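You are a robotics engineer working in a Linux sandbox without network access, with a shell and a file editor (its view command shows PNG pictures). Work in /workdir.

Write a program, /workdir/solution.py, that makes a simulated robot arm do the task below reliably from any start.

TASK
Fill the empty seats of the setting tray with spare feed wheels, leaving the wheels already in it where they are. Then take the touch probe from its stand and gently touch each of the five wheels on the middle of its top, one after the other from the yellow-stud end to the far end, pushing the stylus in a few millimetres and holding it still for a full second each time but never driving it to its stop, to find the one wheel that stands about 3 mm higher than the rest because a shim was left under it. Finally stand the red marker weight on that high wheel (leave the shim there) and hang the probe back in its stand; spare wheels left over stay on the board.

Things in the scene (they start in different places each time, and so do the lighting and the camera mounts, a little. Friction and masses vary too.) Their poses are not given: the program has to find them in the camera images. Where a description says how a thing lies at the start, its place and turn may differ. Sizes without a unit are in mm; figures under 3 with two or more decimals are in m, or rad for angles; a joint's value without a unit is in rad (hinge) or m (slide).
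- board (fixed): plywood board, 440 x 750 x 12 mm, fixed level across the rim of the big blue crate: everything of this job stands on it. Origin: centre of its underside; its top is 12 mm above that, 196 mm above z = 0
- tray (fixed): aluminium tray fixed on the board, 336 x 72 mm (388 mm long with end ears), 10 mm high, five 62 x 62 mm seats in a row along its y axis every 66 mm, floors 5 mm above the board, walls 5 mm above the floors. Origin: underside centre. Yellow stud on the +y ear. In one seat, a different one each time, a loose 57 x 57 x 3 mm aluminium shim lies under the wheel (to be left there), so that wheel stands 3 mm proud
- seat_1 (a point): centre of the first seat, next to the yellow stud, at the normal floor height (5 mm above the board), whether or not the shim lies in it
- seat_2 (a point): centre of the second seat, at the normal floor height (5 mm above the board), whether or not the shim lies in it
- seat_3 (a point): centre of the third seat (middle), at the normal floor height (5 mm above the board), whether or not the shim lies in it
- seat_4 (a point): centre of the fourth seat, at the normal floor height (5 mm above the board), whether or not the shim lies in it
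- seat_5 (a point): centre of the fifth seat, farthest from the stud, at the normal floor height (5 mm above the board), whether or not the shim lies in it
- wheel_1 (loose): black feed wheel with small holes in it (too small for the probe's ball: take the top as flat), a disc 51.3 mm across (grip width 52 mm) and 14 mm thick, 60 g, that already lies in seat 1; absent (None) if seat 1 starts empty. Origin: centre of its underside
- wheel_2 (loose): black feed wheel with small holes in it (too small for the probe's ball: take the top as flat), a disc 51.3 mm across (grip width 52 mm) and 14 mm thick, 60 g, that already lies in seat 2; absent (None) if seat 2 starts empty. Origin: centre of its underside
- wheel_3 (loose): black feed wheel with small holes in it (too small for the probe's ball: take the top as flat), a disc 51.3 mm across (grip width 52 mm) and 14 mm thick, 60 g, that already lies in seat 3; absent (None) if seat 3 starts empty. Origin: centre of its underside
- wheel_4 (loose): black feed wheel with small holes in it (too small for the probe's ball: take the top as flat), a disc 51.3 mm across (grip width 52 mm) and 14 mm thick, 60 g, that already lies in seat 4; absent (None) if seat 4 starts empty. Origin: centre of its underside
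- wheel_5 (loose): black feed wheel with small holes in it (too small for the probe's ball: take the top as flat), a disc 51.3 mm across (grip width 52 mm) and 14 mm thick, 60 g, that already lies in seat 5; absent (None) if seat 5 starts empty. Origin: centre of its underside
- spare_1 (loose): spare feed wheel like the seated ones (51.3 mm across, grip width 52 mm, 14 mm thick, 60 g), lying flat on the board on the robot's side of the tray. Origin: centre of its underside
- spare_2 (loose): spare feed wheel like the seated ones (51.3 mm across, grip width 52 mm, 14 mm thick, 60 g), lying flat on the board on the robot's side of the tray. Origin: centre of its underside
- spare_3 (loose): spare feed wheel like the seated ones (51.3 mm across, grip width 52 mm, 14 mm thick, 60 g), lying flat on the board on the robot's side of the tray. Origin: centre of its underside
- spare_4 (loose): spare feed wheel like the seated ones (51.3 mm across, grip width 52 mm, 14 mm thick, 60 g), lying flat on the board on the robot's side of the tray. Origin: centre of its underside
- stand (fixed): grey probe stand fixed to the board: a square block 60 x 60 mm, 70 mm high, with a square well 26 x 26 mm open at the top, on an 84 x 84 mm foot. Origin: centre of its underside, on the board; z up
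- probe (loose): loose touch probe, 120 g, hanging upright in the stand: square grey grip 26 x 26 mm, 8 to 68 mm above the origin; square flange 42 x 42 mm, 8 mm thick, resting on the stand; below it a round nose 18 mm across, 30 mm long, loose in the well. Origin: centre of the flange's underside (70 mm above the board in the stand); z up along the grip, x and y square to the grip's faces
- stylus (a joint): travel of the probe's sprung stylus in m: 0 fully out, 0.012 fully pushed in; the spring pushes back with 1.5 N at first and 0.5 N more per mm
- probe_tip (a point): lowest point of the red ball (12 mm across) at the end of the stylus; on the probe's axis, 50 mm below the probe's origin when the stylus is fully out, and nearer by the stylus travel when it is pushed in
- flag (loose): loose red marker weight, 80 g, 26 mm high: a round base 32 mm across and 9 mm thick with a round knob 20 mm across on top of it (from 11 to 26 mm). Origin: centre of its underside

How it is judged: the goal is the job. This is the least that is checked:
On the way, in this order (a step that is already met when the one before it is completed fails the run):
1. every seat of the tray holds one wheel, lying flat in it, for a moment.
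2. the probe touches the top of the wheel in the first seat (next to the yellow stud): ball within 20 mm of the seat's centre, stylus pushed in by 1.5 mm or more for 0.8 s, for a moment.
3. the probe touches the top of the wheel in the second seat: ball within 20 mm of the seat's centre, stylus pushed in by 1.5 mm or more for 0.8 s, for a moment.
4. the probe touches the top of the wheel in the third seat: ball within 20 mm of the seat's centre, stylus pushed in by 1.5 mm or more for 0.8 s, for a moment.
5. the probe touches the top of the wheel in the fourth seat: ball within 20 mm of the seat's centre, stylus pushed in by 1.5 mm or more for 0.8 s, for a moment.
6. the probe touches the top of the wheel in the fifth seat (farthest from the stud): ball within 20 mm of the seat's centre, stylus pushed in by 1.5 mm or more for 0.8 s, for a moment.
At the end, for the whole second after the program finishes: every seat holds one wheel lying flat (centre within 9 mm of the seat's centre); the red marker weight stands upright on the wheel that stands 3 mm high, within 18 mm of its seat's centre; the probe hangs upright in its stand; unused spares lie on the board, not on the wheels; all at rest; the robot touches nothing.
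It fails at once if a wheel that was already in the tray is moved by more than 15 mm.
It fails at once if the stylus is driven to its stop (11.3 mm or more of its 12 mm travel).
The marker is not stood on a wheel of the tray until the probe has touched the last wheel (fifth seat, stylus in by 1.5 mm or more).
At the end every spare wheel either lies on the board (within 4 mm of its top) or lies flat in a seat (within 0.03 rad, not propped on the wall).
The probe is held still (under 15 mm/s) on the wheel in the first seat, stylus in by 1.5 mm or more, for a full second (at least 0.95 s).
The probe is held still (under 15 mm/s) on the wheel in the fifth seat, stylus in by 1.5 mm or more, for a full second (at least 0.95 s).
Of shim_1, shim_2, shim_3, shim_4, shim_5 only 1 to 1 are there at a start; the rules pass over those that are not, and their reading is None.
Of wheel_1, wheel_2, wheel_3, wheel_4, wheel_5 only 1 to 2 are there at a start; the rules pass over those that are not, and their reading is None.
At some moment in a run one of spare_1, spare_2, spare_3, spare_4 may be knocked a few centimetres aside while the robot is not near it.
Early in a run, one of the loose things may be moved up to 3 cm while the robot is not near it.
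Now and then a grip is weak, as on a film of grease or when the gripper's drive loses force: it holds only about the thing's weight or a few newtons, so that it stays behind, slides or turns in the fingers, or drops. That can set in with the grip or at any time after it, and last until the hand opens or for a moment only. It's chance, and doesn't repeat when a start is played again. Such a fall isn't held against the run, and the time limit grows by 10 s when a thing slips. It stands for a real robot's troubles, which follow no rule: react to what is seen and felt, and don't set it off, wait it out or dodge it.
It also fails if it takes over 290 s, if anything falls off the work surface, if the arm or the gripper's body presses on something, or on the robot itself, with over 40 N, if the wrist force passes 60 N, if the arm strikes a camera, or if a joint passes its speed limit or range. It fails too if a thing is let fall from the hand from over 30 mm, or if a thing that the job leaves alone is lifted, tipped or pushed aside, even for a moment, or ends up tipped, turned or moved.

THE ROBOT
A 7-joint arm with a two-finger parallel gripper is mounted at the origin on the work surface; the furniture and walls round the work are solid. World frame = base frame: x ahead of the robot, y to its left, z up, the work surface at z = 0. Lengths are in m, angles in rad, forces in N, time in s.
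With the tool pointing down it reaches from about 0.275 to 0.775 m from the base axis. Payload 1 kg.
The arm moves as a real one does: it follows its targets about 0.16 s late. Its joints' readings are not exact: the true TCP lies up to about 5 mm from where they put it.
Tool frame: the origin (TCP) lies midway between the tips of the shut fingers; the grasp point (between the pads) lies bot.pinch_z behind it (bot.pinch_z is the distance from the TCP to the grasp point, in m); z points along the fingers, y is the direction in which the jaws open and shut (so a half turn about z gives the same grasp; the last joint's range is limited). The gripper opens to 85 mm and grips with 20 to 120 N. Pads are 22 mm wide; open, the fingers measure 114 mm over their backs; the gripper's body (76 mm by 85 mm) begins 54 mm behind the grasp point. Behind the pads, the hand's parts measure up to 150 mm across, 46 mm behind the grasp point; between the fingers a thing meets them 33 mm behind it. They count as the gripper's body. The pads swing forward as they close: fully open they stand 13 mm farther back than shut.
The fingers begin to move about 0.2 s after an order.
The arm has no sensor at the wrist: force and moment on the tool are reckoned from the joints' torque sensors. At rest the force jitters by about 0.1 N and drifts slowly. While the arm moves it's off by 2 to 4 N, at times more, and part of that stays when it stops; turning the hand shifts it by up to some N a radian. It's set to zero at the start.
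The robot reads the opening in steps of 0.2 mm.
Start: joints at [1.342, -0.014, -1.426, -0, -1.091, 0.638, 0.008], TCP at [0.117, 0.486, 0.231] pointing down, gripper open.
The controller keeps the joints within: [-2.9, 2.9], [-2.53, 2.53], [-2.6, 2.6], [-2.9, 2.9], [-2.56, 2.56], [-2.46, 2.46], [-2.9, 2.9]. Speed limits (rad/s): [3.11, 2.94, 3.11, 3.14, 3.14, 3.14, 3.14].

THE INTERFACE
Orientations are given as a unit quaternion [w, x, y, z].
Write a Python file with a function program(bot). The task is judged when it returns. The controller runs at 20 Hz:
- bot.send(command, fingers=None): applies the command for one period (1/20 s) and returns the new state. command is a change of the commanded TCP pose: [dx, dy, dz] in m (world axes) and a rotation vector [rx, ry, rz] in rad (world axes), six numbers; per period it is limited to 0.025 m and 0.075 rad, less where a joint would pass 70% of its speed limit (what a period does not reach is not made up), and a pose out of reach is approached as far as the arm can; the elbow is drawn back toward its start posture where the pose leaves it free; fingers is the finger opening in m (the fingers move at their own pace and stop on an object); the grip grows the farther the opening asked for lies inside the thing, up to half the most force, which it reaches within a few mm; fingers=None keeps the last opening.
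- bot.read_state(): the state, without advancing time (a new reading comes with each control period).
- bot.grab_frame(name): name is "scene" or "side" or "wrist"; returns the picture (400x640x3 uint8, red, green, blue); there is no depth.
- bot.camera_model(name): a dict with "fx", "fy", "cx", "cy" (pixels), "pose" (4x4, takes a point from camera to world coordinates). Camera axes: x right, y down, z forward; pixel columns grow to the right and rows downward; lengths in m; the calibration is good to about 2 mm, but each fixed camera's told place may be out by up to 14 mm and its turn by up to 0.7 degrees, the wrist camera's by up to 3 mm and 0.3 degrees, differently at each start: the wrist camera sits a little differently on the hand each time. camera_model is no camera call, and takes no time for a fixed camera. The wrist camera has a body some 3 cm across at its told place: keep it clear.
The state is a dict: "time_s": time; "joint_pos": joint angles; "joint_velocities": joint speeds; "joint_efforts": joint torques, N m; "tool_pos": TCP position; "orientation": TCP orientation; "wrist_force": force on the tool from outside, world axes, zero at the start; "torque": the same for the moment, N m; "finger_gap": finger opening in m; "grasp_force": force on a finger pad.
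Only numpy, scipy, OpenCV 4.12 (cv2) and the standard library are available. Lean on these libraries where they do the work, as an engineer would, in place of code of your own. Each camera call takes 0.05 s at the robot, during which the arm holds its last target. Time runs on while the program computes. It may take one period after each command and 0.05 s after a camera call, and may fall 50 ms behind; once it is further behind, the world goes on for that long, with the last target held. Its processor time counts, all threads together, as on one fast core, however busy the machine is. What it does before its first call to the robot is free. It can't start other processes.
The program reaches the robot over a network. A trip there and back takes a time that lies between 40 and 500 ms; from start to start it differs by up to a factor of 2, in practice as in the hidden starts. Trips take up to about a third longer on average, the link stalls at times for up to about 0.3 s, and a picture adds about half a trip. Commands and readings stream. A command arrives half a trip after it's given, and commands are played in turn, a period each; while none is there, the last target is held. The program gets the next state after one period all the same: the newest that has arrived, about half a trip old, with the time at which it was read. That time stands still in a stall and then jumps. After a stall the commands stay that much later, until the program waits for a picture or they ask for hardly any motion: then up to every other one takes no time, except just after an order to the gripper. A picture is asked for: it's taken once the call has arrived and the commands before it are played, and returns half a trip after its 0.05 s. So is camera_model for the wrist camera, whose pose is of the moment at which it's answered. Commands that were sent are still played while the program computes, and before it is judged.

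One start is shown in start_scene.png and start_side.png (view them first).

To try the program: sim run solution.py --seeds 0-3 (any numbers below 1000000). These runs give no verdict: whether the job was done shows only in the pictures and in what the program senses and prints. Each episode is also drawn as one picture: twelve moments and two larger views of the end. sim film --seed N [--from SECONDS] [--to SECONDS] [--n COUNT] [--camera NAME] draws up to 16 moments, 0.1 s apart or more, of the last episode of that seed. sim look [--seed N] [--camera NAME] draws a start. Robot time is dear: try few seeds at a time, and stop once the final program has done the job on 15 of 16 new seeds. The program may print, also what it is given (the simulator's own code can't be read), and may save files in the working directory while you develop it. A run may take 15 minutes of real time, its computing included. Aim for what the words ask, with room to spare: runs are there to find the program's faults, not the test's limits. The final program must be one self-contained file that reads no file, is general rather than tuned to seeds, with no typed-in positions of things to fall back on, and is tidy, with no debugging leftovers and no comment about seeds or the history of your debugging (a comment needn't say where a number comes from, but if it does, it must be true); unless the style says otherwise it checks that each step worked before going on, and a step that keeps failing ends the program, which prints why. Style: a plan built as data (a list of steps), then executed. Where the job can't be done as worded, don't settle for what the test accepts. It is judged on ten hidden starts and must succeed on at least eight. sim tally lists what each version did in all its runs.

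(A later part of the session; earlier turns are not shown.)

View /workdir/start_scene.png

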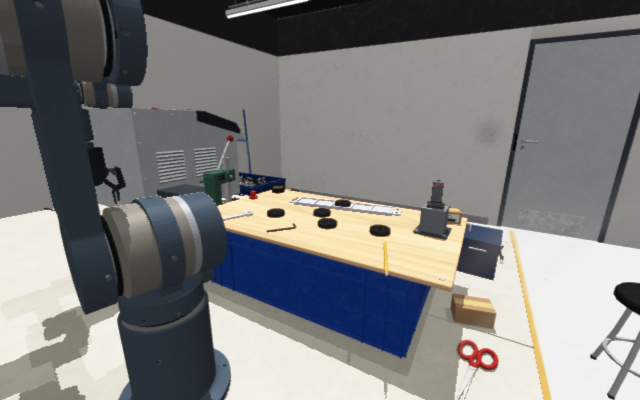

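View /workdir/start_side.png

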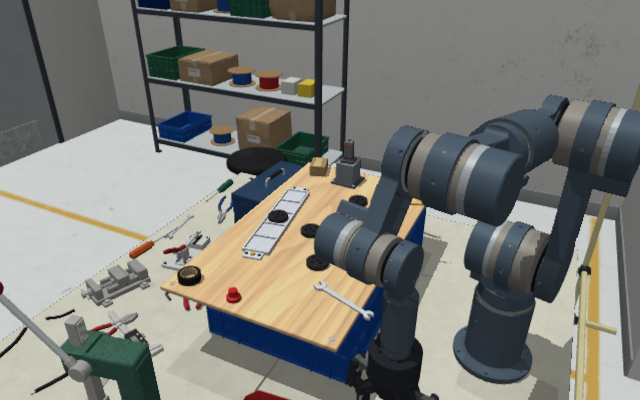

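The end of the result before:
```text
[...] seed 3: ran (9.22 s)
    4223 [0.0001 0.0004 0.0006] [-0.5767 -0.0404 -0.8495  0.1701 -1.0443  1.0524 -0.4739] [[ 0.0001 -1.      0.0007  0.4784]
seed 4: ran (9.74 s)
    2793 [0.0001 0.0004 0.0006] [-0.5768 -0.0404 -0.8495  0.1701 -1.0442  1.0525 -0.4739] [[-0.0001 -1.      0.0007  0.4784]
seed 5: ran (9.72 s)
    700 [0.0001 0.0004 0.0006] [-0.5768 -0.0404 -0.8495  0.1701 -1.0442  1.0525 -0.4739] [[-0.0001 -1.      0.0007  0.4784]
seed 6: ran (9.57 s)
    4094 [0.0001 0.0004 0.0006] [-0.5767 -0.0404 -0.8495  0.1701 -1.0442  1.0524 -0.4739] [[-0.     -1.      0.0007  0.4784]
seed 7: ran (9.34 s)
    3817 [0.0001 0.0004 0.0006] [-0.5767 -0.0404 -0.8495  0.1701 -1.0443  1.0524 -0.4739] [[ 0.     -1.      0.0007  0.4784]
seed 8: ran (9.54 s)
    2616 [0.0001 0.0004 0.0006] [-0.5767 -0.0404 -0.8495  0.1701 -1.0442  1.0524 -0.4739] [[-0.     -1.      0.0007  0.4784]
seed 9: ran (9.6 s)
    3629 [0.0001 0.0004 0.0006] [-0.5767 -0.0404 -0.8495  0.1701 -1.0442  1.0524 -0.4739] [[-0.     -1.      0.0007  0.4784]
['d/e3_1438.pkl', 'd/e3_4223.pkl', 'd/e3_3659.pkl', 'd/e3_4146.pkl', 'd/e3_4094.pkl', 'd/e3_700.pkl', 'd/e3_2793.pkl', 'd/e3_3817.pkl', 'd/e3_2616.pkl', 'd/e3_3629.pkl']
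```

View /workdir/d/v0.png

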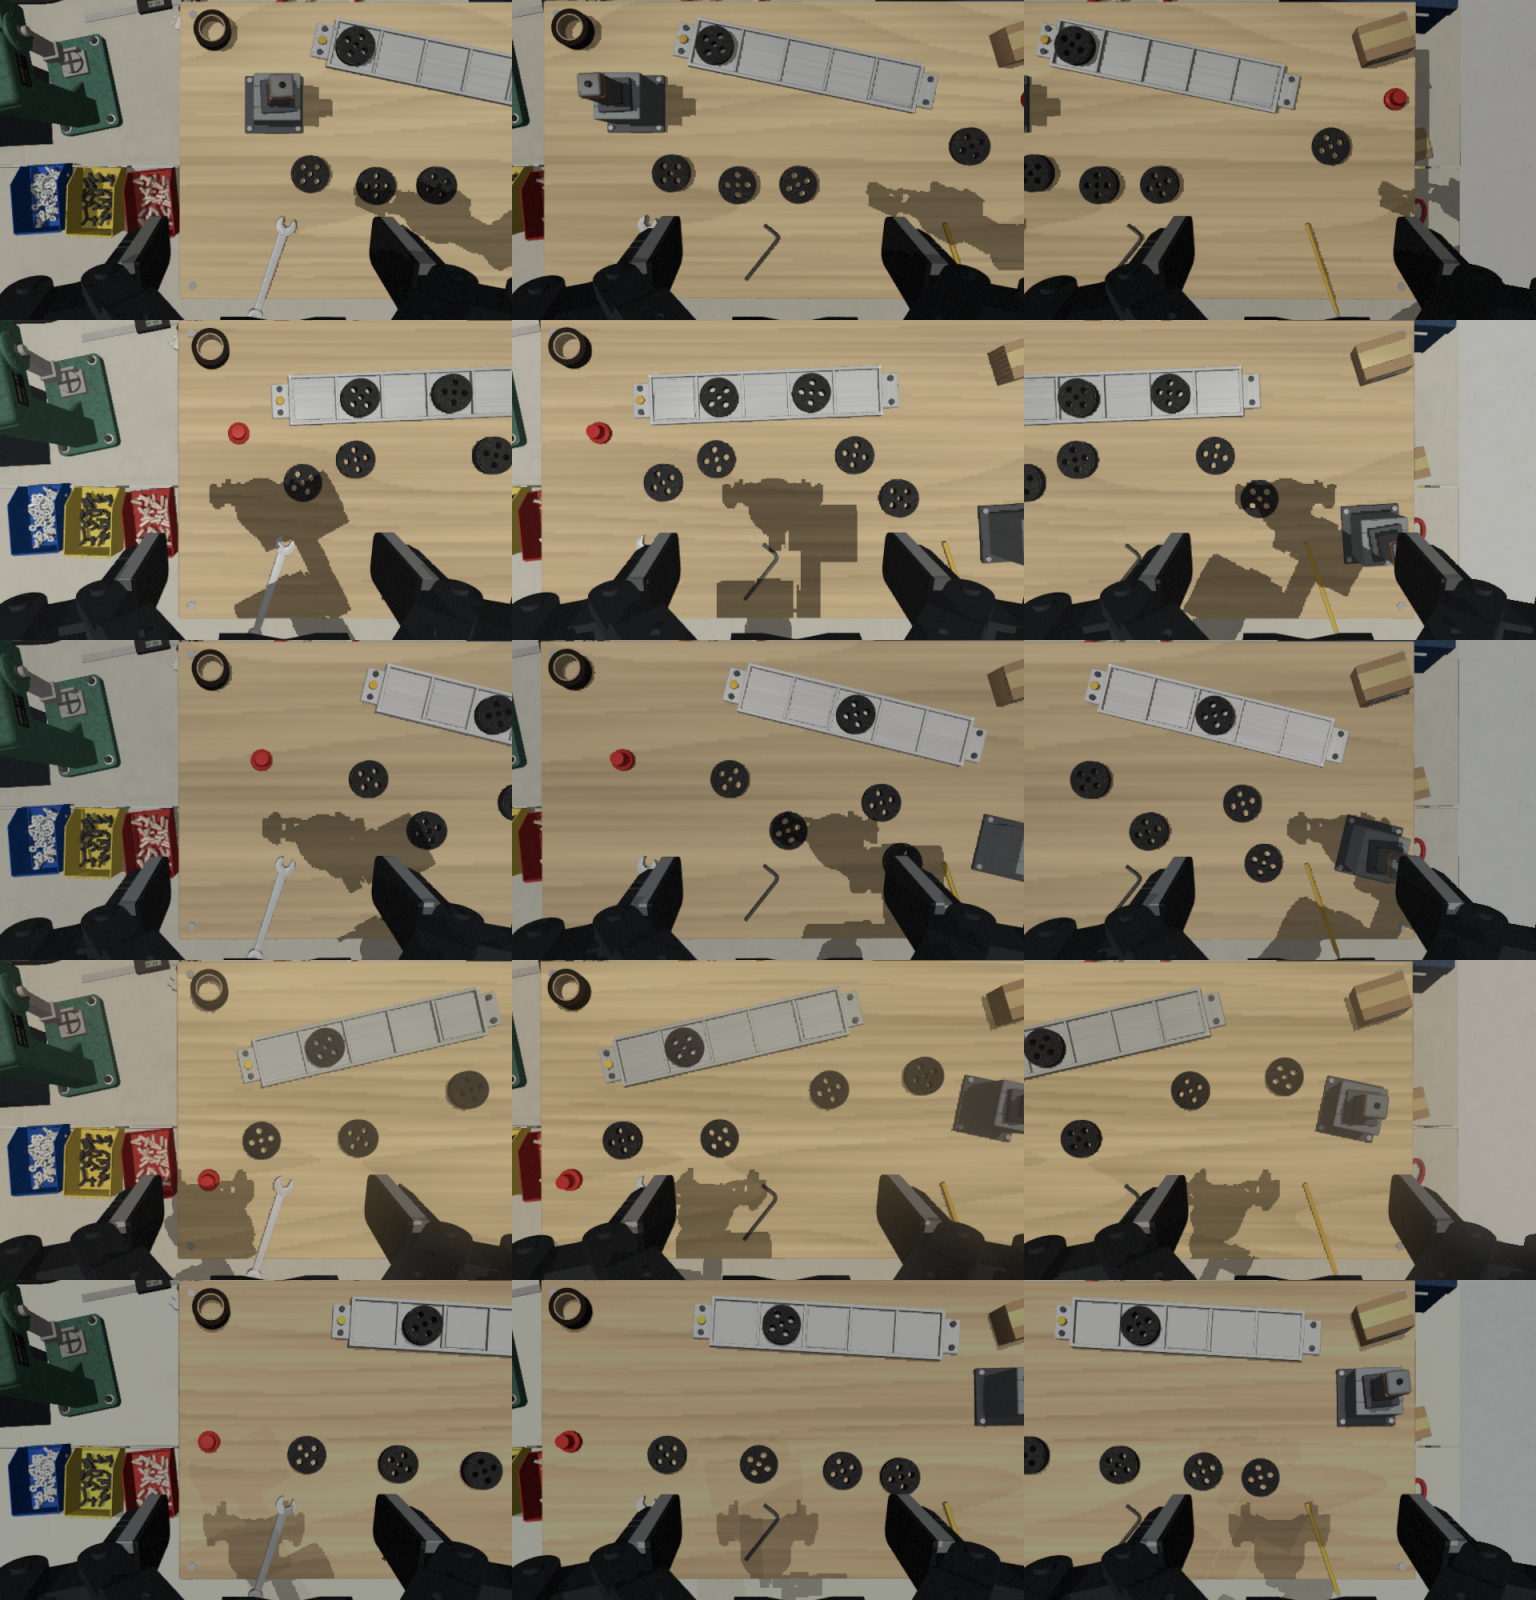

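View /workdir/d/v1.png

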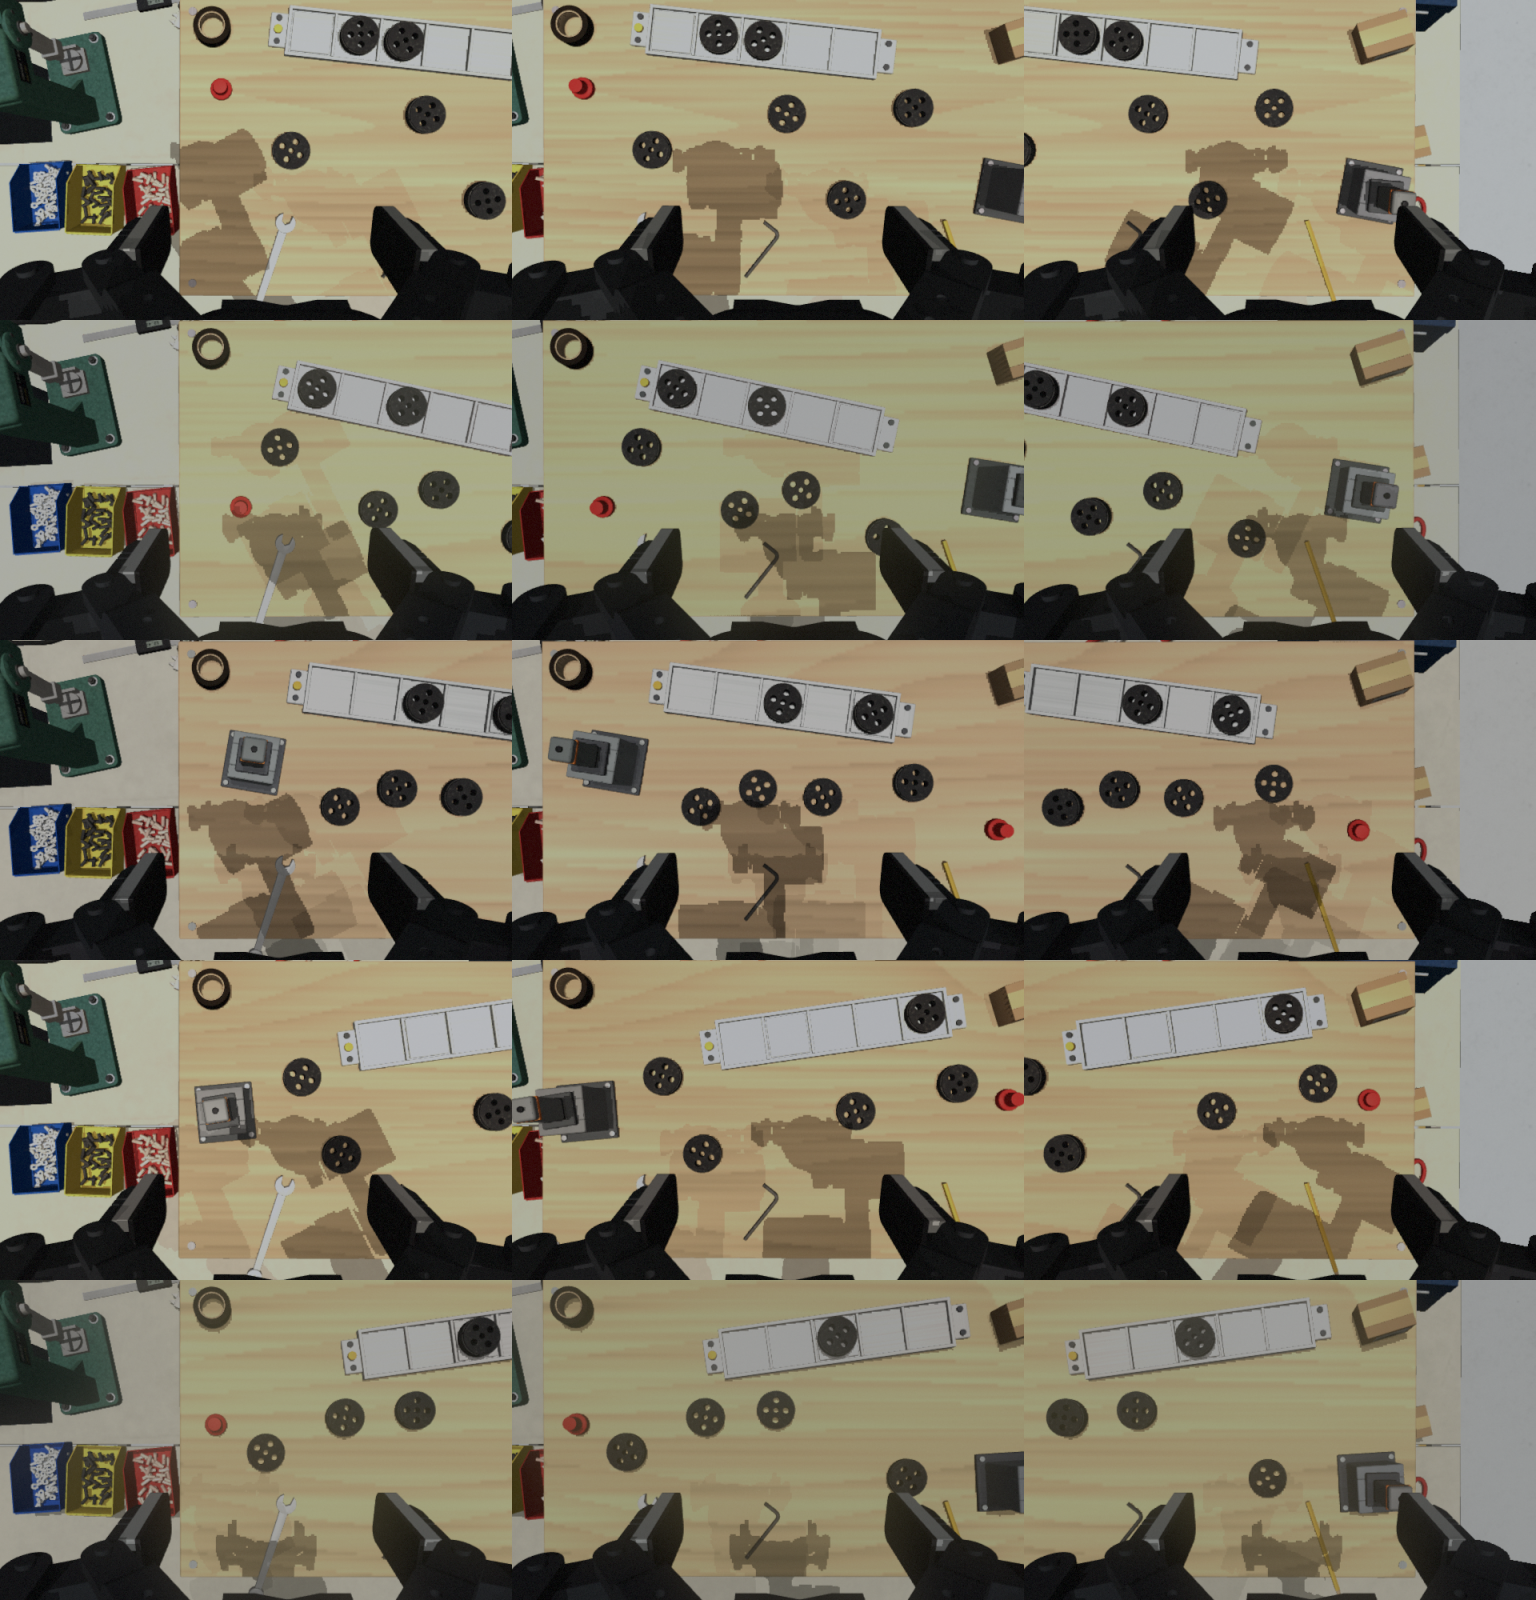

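```bash
cd /workdir; cat > dev/p1_vision.py <<'E'
"""Fill the setting tray, find the shimmed wheel with the touch probe and mark it.

Everything is measured with the wrist camera, by fitting models of the things to the edges in
its pictures. The probe is gripped with the hand leaning over, so that the camera sees the red
ball beside the flange: that shows both the stylus travel and the height of the wheel under it.
Lengths are in m and angles in rad.
"""
from functools import cached_property

import cv2
import numpy as np
from scipy.ndimage import gaussian_filter1d, map_coordinates
from scipy.optimize import least_squares
from scipy.spatial.transform import Rotation

cv2.setNumThreads(1)

MM = 1e-3
BOARD_TOP = 196 * MM
BOARD_SIZE = (440 * MM, 750 * MM)
WHEEL_RADIUS, WHEEL_HEIGHT = 25.65 * MM, 14 * MM
SEAT_PITCH, SEAT_FLOOR, SHIM = 66 * MM, 5 * MM, 3 * MM
STAND_HEIGHT = 70 * MM
BALL_RADIUS, BALL_DEPTH, NOSE_RADIUS, NOSE_LENGTH = 6 * MM, 44 * MM, 9 * MM, 30 * MM


class StepFailed(Exception):
    """A check showed that a step did not work."""


# ---------------------------------------------------------------------------------- geometry

def pose(position=(0, 0, 0), rotvec=(0, 0, 0)):
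    matrix = np.eye(4)
    matrix[:3, :3] = Rotation.from_rotvec(rotvec).as_matrix()
    matrix[:3, 3] = position
    return matrix


def upright(x, y, z, yaw=0.0):
    return pose((x, y, z), (0, 0, yaw))


def hand_pose(position, yaw, lean=0.0):
    """Hand pointing down, camera side facing `yaw`, its body leaning to that side by `lean`."""
    return upright(*position, yaw) @ pose(rotvec=(0, lean, 0)) @ pose(rotvec=(np.pi, 0, 0))


def raised(matrix, height):
    return pose((0, 0, height)) @ matrix


def apply(matrix, points):
    return np.asarray(points) @ matrix[:3, :3].T + matrix[:3, 3]


def yaw_of(matrix):
    return np.arctan2(matrix[1, 0], matrix[0, 0])


def wrap(angle, period=2 * np.pi):
    return (angle + period / 2) % period - period / 2


class Prism:
    """Convex upright prism with points sampled along its edges; sizes are given in mm."""

    def __init__(self, corners, bottom, top, creased):
        corners, bottom, top = np.asarray(corners) * MM, bottom * MM, top * MM
        n = len(corners)
        sides = np.roll(corners, -1, 0) - corners
        outward = np.c_[sides[:, 1], -sides[:, 0], np.zeros(n)]
        outward /= np.linalg.norm(outward, axis=1)[:, None]
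        self.normals = np.vstack([outward, (0, 0, -1), (0, 0, 1)])
        self.offsets = np.r_[np.sum(outward[:, :2] * corners, 1), -bottom, top]
        self.vertices = np.vstack([np.c_[corners, np.full(n, z)] for z in (bottom, top)])
        self.creased = creased
        points, tangents, faces = [], [], []
        for i in range(n):
            j = (i + 1) % n
            for a, b, pair in ((i, j, (i, n)), (n + i, n + j, (i, n + 1)), (j, n + j, (i, j))):
                span = self.vertices[b] - self.vertices[a]
                length = np.linalg.norm(span)
                count = max(1, round(length / (3 * MM)))
                for share in (np.arange(count) + 0.5) / count:
                    points.append(self.vertices[a] + share * span)
                    tangents.append(span / length)
                    faces.append(pair)
        self.points, self.tangents, self.faces = map(np.array, (points, tangents, faces))

    def blocks(self, eye, points, beyond):
        """Whether the ray from eye to each point (and on past it, if `beyond`) meets the prism."""
        slope = (points - eye) @ self.normals.T
        slope[np.abs(slope) < 1e-12] = 1e-12
        crossing = (self.offsets - self.normals @ eye) / slope
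        enter = np.where(slope < 0, crossing, -np.inf).max(1)
        leave = np.where(slope > 0, crossing, np.inf).min(1)
        return (enter < leave) & (beyond | (enter < 1))


def box(width, length, bottom, top):
    corners = np.array([(1, -1), (1, 1), (-1, 1), (-1, -1)]) * (width / 2, length / 2)
    return Prism(corners, bottom, top, creased=True)


def cylinder(diameter, bottom, top):
    angles = np.linspace(0, 2 * np.pi, 48, endpoint=False)
    return Prism(diameter / 2 * np.c_[np.cos(angles), np.sin(angles)], bottom, top, creased=False)


WHEEL = [cylinder(51.3, 0, 14)]
MARKER = [cylinder(32, 0, 9), cylinder(20, 9, 26)]
TRAY = [box(72, 336, 0, 10), box(52, 388, 0, 4)]
STAND = [box(84, 84, 0, 6), box(60, 60, 6, 70)]
PROBE = [box(42, 42, 0, 8), box(26, 26, 8, 68)]


def visible_edges(body, eye, outline):
    """Points, tangents and outward directions of the edges seen from eye, in the body's frame."""
    found = []
    for prism in body:
        facing = (prism.normals @ eye > prism.offsets)[prism.faces].sum(1)
        keep = (facing == 1) if outline or not prism.creased else (facing >= 1)
        points = prism.points[keep]
        outward = prism.normals[prism.faces[keep]].sum(1)
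        free = np.ones(len(points), bool)
        for other in body:
            if other is not prism:
                free &= ~other.blocks(eye, points + 0.3 * MM * outward, outline)
        found.append(np.hstack([points, prism.tangents[keep], outward])[free])
    return np.hsplit(np.vstack(found), 3)


# ------------------------------------------------------------------------------------ vision

class View:
    """A wrist picture, the camera's pose for it, and the features that edges are sought in."""

    def __init__(self, image, lens, hand, mount, gap):
        self.rgb = image.astype(np.float32)
        self.lens, self.hand, self.gap = lens, hand, gap
        self.camera = hand @ mount
        self.eye = self.camera[:3, 3]
        self.to_pixels = lens @ np.linalg.inv(self.camera)[:3]

    def project(self, points):
        uvw = np.asarray(points) @ self.to_pixels[:, :3].T + self.to_pixels[:, 3]
        return uvw[..., :2] / uvw[..., 2:]

    def sample(self, feature, pixels, outside=0.0):
        return map_coordinates(feature, [pixels[..., 1], pixels[..., 0]], order=1, cval=outside)

    def cover(self, body, placed, margin):
        """Mask of the pixels that a body covers, grown by `margin` pixels."""
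        mask = np.zeros(self.rgb.shape[:2], np.uint8)
        for prism in body:
            hull = cv2.convexHull(self.project(apply(placed, prism.vertices)).round().astype(np.int32))
            cv2.fillConvexPoly(mask, hull, 1)
            cv2.polylines(mask, [hull], True, 1, 2 * margin + 1)
        return mask > 0

    @cached_property
    def clear(self):
        """1 where the hand is not in the way, else 0."""
        mask = np.ones(self.rgb.shape[:2], np.float32)
        half = self.gap / 2 / MM
        tip = -pad_setback(self.gap) / MM
        for side in (-1, 1):
            finger = [(x, side * y, tip + z) for x, y, z in
                      ((12, half - 1, 1), (12, half + 10, 1), (-12, half - 1, 1), (-12, half - 1, -38),
                       (15, half + 17, -22), (15, half + 17, -45))]
            links = [(x, side * y, z) for x, y, z in
                     ((20, half + 2, -48), (20, 85, -48), (-20, half - 12, -48), (-20, 5, -75), (20, 85, -75))]
            for part in (finger, links):
                pixels = self.project(apply(self.hand, np.array(part) * MM))
                cv2.fillConvexPoly(mask, cv2.convexHull(pixels.round().astype(np.int32)), 0)
        mask[-30:] = 0
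        return mask

    @cached_property
    def light(self):
        return self.rgb @ np.full(3, 1 / 3, np.float32)

    @cached_property
    def log_light(self):
        return 50 * np.log(self.light + 8)

    @cached_property
    def yellow(self):
        return self.rgb @ np.array([0.5, 0.5, -1], np.float32)

    @cached_property
    def wood(self):
        """Yellowness in percent of the brightness, which a shadow leaves as it is."""
        return 100 * self.yellow / (self.light + 15)

    @cached_property
    def red(self):
        return self.rgb @ np.array([1, -1.5, 0.5], np.float32)

    @cached_property
    def not_red(self):
        return -100 * self.red / (self.rgb[..., 0] + 15)


def pad_setback(gap):
    """How far the finger tips stand behind the TCP at this opening."""
    return np.interp(gap, np.array([0, 20, 32, 52, 70, 85.5]) * MM, np.array([0, 0.4, 1.3, 3.9, 7.9, 13]) * MM)


def find_edges(view, feature, pixels, normals, reach, signed):
    """Offset along each normal of the best edge within `reach` pixels, and its strength."""
    steps = np.arange(-reach - 2, reach + 2.01, 0.5)
    line = pixels[:, None] + steps[:, None] * normals[:, None]
    slope = 2 * gaussian_filter1d(view.sample(feature, line), 1.2, axis=1, order=1, mode="nearest")
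    slope = slope if signed else np.abs(slope)
    left, middle, right = slope[:, :-2], slope[:, 1:-1], slope[:, 2:]
    steps = steps[1:-1]
    peaks = np.where((middle >= left) & (middle > right) & (np.abs(steps) <= reach), middle, 0)
    rows, best = np.arange(len(line)), np.argmax(peaks * (1 - 0.5 * (steps / (reach + 1)) ** 2), 1)
    a, b, c = left[rows, best], middle[rows, best], right[rows, best]
    return steps[best] + 0.25 * np.clip((a - c) / np.minimum(a - 2 * b + c, -1e-6), -1, 1), peaks[rows, best]


def edge_pixels(view, placed, points, tangents, outward):
    """Where model edges fall in the picture, and their outward normals there."""
    pixels = view.project(apply(placed, points))
    along = view.project(apply(placed, points + 0.1 * MM * tangents)) - pixels
    normals = np.c_[along[:, 1], -along[:, 0]] / (np.linalg.norm(along, axis=1)[:, None] + 1e-12)
    out = view.project(apply(placed, points + 0.1 * MM * outward)) - pixels
    return pixels, normals * np.where(np.sum(normals * out, 1) < 0, -1, 1)[:, None]


def fit(views, edges, place, start, spread, passes, signed=True, avoid_hand=True):
    """Fit the parameters of place(parameters, view) so that the model's edges meet the pictures'.

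    edges(eye) gives the model's edges; `spread` says how far each parameter may be from `start`;
    `passes` lists (feature, reach in pixels), coarse to fine. Returns the parameters and the
    share of the edge points in sight that found an edge where the model has one.
    """
    start, spread = np.asarray(start, float), np.asarray(spread, float)
    scaled = np.zeros(len(start))
    for name, reach in passes:
        matches, in_sight = [], 0
        for view in views:
            placed = place(start + scaled * spread, view)
            points, tangents, outward = edges(apply(np.linalg.inv(placed), view.eye))
            pixels, normals = edge_pixels(view, placed, points, tangents, outward)
            area = view.clear if avoid_hand else np.ones_like(view.light)
            seen = np.all([view.sample(area, pixels + k * normals) > 0.99 for k in (-reach - 2, reach + 2)], 0)
            offset, strength = find_edges(view, getattr(view, name), pixels, normals, reach, signed)
            good = seen & (strength > 1.5)
            in_sight += seen.sum()
            matches.append((view, points[good], (pixels + offset[:, None] * normals)[good], normals[good]))
        if sum(len(match[1]) for match in matches) < 12:
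            return start, 0.0

        def misfit(trial):
            return np.concatenate(
                [np.sum((view.project(apply(place(start + trial * spread, view), points)) - target) * normals, 1)
                 for view, points, target, normals in matches] + [0.5 * trial])

        result = least_squares(misfit, scaled, loss="cauchy", f_scale=0.25 * reach, max_nfev=8)
        scaled = result.x
    return start + scaled * spread, np.sum(np.abs(result.fun[:-len(start)]) < 1.0) / in_sight


def outline_of(body):
    return lambda eye: visible_edges(body, eye, outline=True)


def fit_upright(views, body, guess, passes, height_spread=0.1 * MM):
    """Pose of an upright body near `guess`, and the share of its outline that was found."""
    found, share = fit(views, outline_of(body), lambda p, _: upright(*p), [*guess[:3, 3], yaw_of(guess)],
                       [10 * MM, 10 * MM, height_spread, 0.1 if body[0].creased else 1e-4], passes)
    return upright(*found), share


ON_WOOD = [("wood", 8), ("wood", 4), ("yellow", 2), ("yellow", 1.5)]
DARK = [("log_light", 8), ("log_light", 4), ("light", 2), ("light", 1.5)]
RED = [("not_red", 8), ("not_red", 4), ("not_red", 2)]


class Plan:
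    """A grid of cells over the arm's reach, onto which pictures are laid as seen from above."""

    CELL = 2 * MM
    ORIGIN = np.array([0.2, -0.46])
    SHAPE = (300, 460)

    @classmethod
    def lay(cls, view, feature, height, hidden=None):
        """The feature at `height` over the board; NaN where it is not in sight."""
        cells = np.array([[0, cls.CELL, cls.ORIGIN[0]], [cls.CELL, 0, cls.ORIGIN[1]],
                          [0, 0, BOARD_TOP + height], [0, 0, 1]])
        seen = view.clear > 0 if hidden is None else (view.clear > 0) & ~hidden
        return cv2.warpPerspective(np.where(seen, feature, np.float32(np.nan)), view.to_pixels @ cells, cls.SHAPE[::-1],
                                   flags=cv2.INTER_LINEAR | cv2.WARP_INVERSE_MAP, borderValue=np.nan)

    @classmethod
    def position(cls, row, column):
        return cls.ORIGIN + cls.CELL * np.array([row, column])

    @classmethod
    def inside(cls, placed, size):
        """Mask of the cells within a rectangle."""
        corners = apply(placed, box(size[0] / MM, size[1] / MM, 0, 1).vertices[:4])
        cells = ((corners[:, :2] - cls.ORIGIN) / cls.CELL).round().astype(np.int32)
        return cv2.fillConvexPoly(np.zeros(cls.SHAPE, np.uint8), cells[:, ::-1].copy(), 1) > 0

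    @classmethod
    def best_rectangle(cls, filled, size, yaws):
        """Pose and score of the rectangle that is most filled and has the least filled surround."""
        inner = tuple(int(side / cls.CELL) // 2 * 2 + 1 for side in size[::-1])
        outer = (inner[0] + 10, inner[1] + 10)
        best = (-np.inf, None)
        for yaw in yaws:
            turn = cv2.getRotationMatrix2D((cls.SHAPE[1] / 2, cls.SHAPE[0] / 2), -np.degrees(yaw), 1)
            turned = cv2.warpAffine(filled, turn, cls.SHAPE[::-1])
            within, total = (cv2.boxFilter(turned, -1, k, normalize=False, borderType=cv2.BORDER_CONSTANT)
                             for k in (inner, outer))
            score = within / np.prod(inner) - 0.5 * (total - within) / (np.prod(outer) - np.prod(inner))
            _, top, _, cell = cv2.minMaxLoc(score)
            if top > best[0]:
                column, row = cv2.invertAffineTransform(turn) @ (*cell, 1)
                best = (top, upright(*cls.position(row, column), BOARD_TOP, yaw))
        return best[1], best[0]


def wood_map(views):
    """1 where some view shows bare wood, 0 where none does."""
    maps = [Plan.lay(view, view.wood, 3 * MM) for view in views]
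    most = np.nan_to_num(np.fmax.reduce(maps))
    level = np.percentile(most[most != 0], 75)
    return np.clip((most / level - 0.55) / 0.2, 0, 1).astype(np.float32)


def find_fixtures(views):
    """Poses of board, tray and stand."""
    wood = wood_map(views)
    board, _ = Plan.best_rectangle(wood, BOARD_SIZE, np.radians(np.arange(-10, 11, 2)))
    things = (1 - wood) * Plan.inside(board, np.subtract(BOARD_SIZE, 8 * MM))
    tray, _ = Plan.best_rectangle(things, (72 * MM, 360 * MM), np.radians(np.arange(-90, 90, 3)))
    tray, tray_share = fit_upright(views, TRAY, tray, ON_WOOD[:1] + ON_WOOD, 3 * MM)
    ends = apply(tray, [(0, side * 181 * MM, 8 * MM) for side in (1, -1)])
    studs = np.max([view.sample(view.wood * view.clear, view.project(ends)) for view in views], 0)
    if studs[1] > studs[0]:
        tray = tray @ upright(0, 0, 0, np.pi)
    things *= ~Plan.inside(tray, (80 * MM, 396 * MM))
    stand, _ = Plan.best_rectangle(things, (84 * MM, 84 * MM), np.radians(np.arange(-45, 45, 5)))
    stand[2, 3] = tray[2, 3]
    stand, stand_share = fit_upright(views, STAND, stand, ON_WOOD[:1] + ON_WOOD)
    if tray_share < 0.5 or stand_share < 0.3:
        raise StepFailed("cannot make out the tray and the stand")
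    return board, tray, stand


def stand_cover(view, stand):
    return view.cover(STAND, stand, 3) | view.cover(PROBE, raised(stand, STAND_HEIGHT), 6)


def find_wheels(views, board, stand):
    """Rough centres (x, y) of the dark discs of a wheel's size on the board."""
    angles = np.linspace(0, 2 * np.pi, 16, endpoint=False)
    ring = np.c_[np.cos(angles), np.sin(angles)] / Plan.CELL
    score = np.zeros(Plan.SHAPE, np.float32)
    for view in views:
        level = Plan.lay(view, cv2.blur(view.log_light, (3, 3)), 11 * MM, stand_cover(view, stand))

        def around(radius):
            return np.array([np.roll(level, -step, (0, 1)) for step in np.round(ring * radius).astype(int)])

        outer, inner = around(31 * MM), around(21 * MM)
        contrast = np.nan_to_num(outer - inner)
        rows, columns = np.nonzero((contrast > 8).sum(0) >= 12)
        rim = np.sort(contrast[:, rows, columns], 0)[4:12].mean(0)
        # A wheel is dark between its holes too, which tells it from a ring.
        hub = np.sort(np.nan_to_num(around(9 * MM)[:, rows, columns], nan=999), 0)[6]
        solid = hub - np.nanmedian(inner[:, rows, columns], 0) < 0.3 * rim
        score[rows, columns] = np.maximum(score[rows, columns], rim * solid)
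    score = cv2.GaussianBlur(score * Plan.inside(board, BOARD_SIZE), (0, 0), 1.5)
    centres = []
    while True:
        _, top, _, cell = cv2.minMaxLoc(score)
        if top < 6:
            return centres
        centres.append(Plan.position(*cell[::-1]))
        cv2.circle(score, cell, int(35 * MM / Plan.CELL), 0, -1)


def find_marker(views, board, stand):
    """Rough centre (x, y) of the largest red patch on the board, or None."""
    red = np.fmax.reduce([Plan.lay(view, -view.not_red, 12 * MM, stand_cover(view, stand)) for view in views])
    red = (red > 30) & Plan.inside(board, np.subtract(BOARD_SIZE, 10 * MM))
    count, _, stats, centres = cv2.connectedComponentsWithStats(red.astype(np.uint8))
    if count < 2 or stats[1:, cv2.CC_STAT_AREA].max() * Plan.CELL ** 2 < 300 * MM ** 2:
        return None
    return Plan.position(*centres[1 + np.argmax(stats[1:, cv2.CC_STAT_AREA])][::-1])


def calibrate_mount(views, mount, gap):
    """The camera's true pose on the hand, from where it shows the tips of the open fingers."""
    half, tip, front = gap / 2, -pad_setback(gap), 11 * MM
    rows = []
    for side in (-1, 1):
        rows += [(x, side * half, tip, 1, 0, 0, 0, -side, 0) for x in np.linspace(-6, 7, 12) * MM]
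        rows += [(front, side * (half + y), tip, 0, 1, 0, 1, 0, 0) for y in np.linspace(1.5, 5, 8) * MM]
    edges = np.hsplit(np.array(rows), 3)

    def error(p):
        return pose(p[:3], (0, 0, p[3]))

    def place(p, view):
        return view.camera @ error(p) @ np.linalg.inv(mount)

    passes = [("log_light", 16), ("log_light", 8), ("log_light", 3), ("light", 2), ("light", 1.5)]
    found, share = fit(views, lambda _: edges, place, np.zeros(4), [5 * MM] * 3 + [0.005], passes, avoid_hand=False)
    if share < 0.6:
        raise StepFailed("cannot make out the finger tips")
    return mount @ np.linalg.inv(error(found))
E
cat > dev/t1.py <<'E'
exec(open('/workdir/dev/p1_vision.py').read())
import pickle,time,glob
np.set_printoptions(precision=2,suppress=True,linewidth=200)
def tool(s):
    q=s['orientation'];T=np.eye(4);T[:3,:3]=Rotation.from_quat([*q[1:],q[0]]).as_matrix();T[:3,3]=s['tool_pos'];return T
def draw(im,v,body,T,c=(0,255,0),outline=True,k=1):
    P=visible_edges(body,apply(np.linalg.inv(T),v.eye),outline)[0]
    for u in v.project(apply(T,P)): cv2.circle(im,(int(round((u[0]+.5)*k-.5)),int(round((u[1]+.5)*k-.5))),0,c,-1)
if __name__=='__main__':
  rows=[];D=[]
  for t in [3659,4146,1438,4223,2793,700,4094,3817,2616,3629]:
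    o=pickle.load(open(f'd/e3_{t}.pkl','rb')); cm=o[2][2]
    K=np.array([[cm['fx'],0,cm['cx']],[0,cm['fy'],cm['cy']],[0,0,1]]); M=np.linalg.inv(tool(o[2][3]))@cm['pose']
    mk=lambda M:[View(x[1],K,tool(x[3]),M,x[3]['finger_gap']) for x in o]
    t0=time.process_time()
    M2=calibrate_mount(mk(M),M,o[2][3]['finger_gap']); D.append((M2-M)[:3,3]*1e3)
    V=mk(M2);t1=time.process_time()
    b,tr,st=find_fixtures(V);t2=time.process_time()
    W=find_wheels(V,b,st); m=find_marker(V,b,st);t3=time.process_time()
    print(t,D[-1],'board',b[:2,3]*1e3,'tray',tr[:3,3]*1e3,np.degrees(yaw_of(tr)).round(1),'stand',st[:2,3]*1e3,len(W),m,np.diff([t0,t1,t2,t3]))
    ims=[]
    for v in V:
        im=(v.rgb[...,::-1]*(0.6+0.4*v.clear[...,None])+40*(1-v.clear[...,None])).astype(np.uint8).copy()
        draw(im,v,TRAY,tr,(0,0,255));draw(im,v,STAND,st)
        for w in W: draw(im,v,WHEEL,upright(*w,tr[2,3]))
        draw(im,v,MARKER,upright(*m,tr[2,3]));ims.append(im)
    rows.append(np.hstack(ims))
  print(np.mean(D,0),np.std(D,0))
  for k in range(2): cv2.imwrite(f'd/v{k}.png',np.vstack(rows[5*k:5*k+5]))
E
python3 dev/t1.py
```

```text
3659 [ 2.47 -1.07  0.3 ] board [494. -38.] tray [ 601.16 -133.48  196.82] -13.9 stand [ 407.02 -348.32] 6 [0.54 0.21] [0.05 0.25 0.13]
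4146 [ 2.03  1.81 -0.15] board [494. -40.] tray [600.58  53.04 196.79] 12.8 stand [ 494.66 -322.43] 5 [0.39 0.29] [0.06 0.41 0.13]
1438 [ 3.   -0.82 -0.87] board [496. -40.] tray [618.2  -52.55 198.1 ] -11.7 stand [561.88 196.55] 5 [ 0.57 -0.38] [0.06 0.35 0.08]
4223 [ 0.64 -0.31  0.75] board [492. -38.] tray [601.41   4.77 196.39] 2.3 stand [ 399.69 -352.09] 6 [0.55 0.25] [0.03 0.24 0.08]
2793 [ 0.29 -0.22 -2.93] board [494. -40.] tray [577.68 -12.84 198.13] 168.0 stand [ 460.23 -331.93] 6 [0.44 0.24] [0.03 0.24 0.08]
700 [-1.31 -1.09 -1.79] board [492. -40.] tray [646.35  -5.83 196.34] 173.9 stand [ 430.16 -350.08] 6 [0.58 0.27] [0.04 0.25 0.08]
4094 [ 0.96 -1.16  1.6 ] board [492. -40.] tray [640.69 -83.45 197.13] -3.6 stand [ 540.99 -343.12] 6 [0.48 0.29] [0.04 0.25 0.08]
3817 [0.9  0.6  0.24] board [492. -40.] tray [617.13 -27.73 200.81] -7.8 stand [533.46 224.88] 6 [ 0.43 -0.33] [0.03 0.28 0.09]
2616 [1.53 0.65 0.14] board [494. -40.] tray [613.63 -98.26 191.24] 8.3 stand [490.3  266.14] 6 [ 0.51 -0.35] [0.04 0.31 0.09]
3629 [ 0.91 -1.52  0.17] board [492. -40.] tray [ 628.31 -108.07  193.57] 8.0 stand [ 416.92 -345.46] 5 [0.5  0.28] [0.03 0.24 0.07]
[ 1.14 -0.31 -0.26] [1.15 0.99 1.23]
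```

View /workdir/d/v0.png

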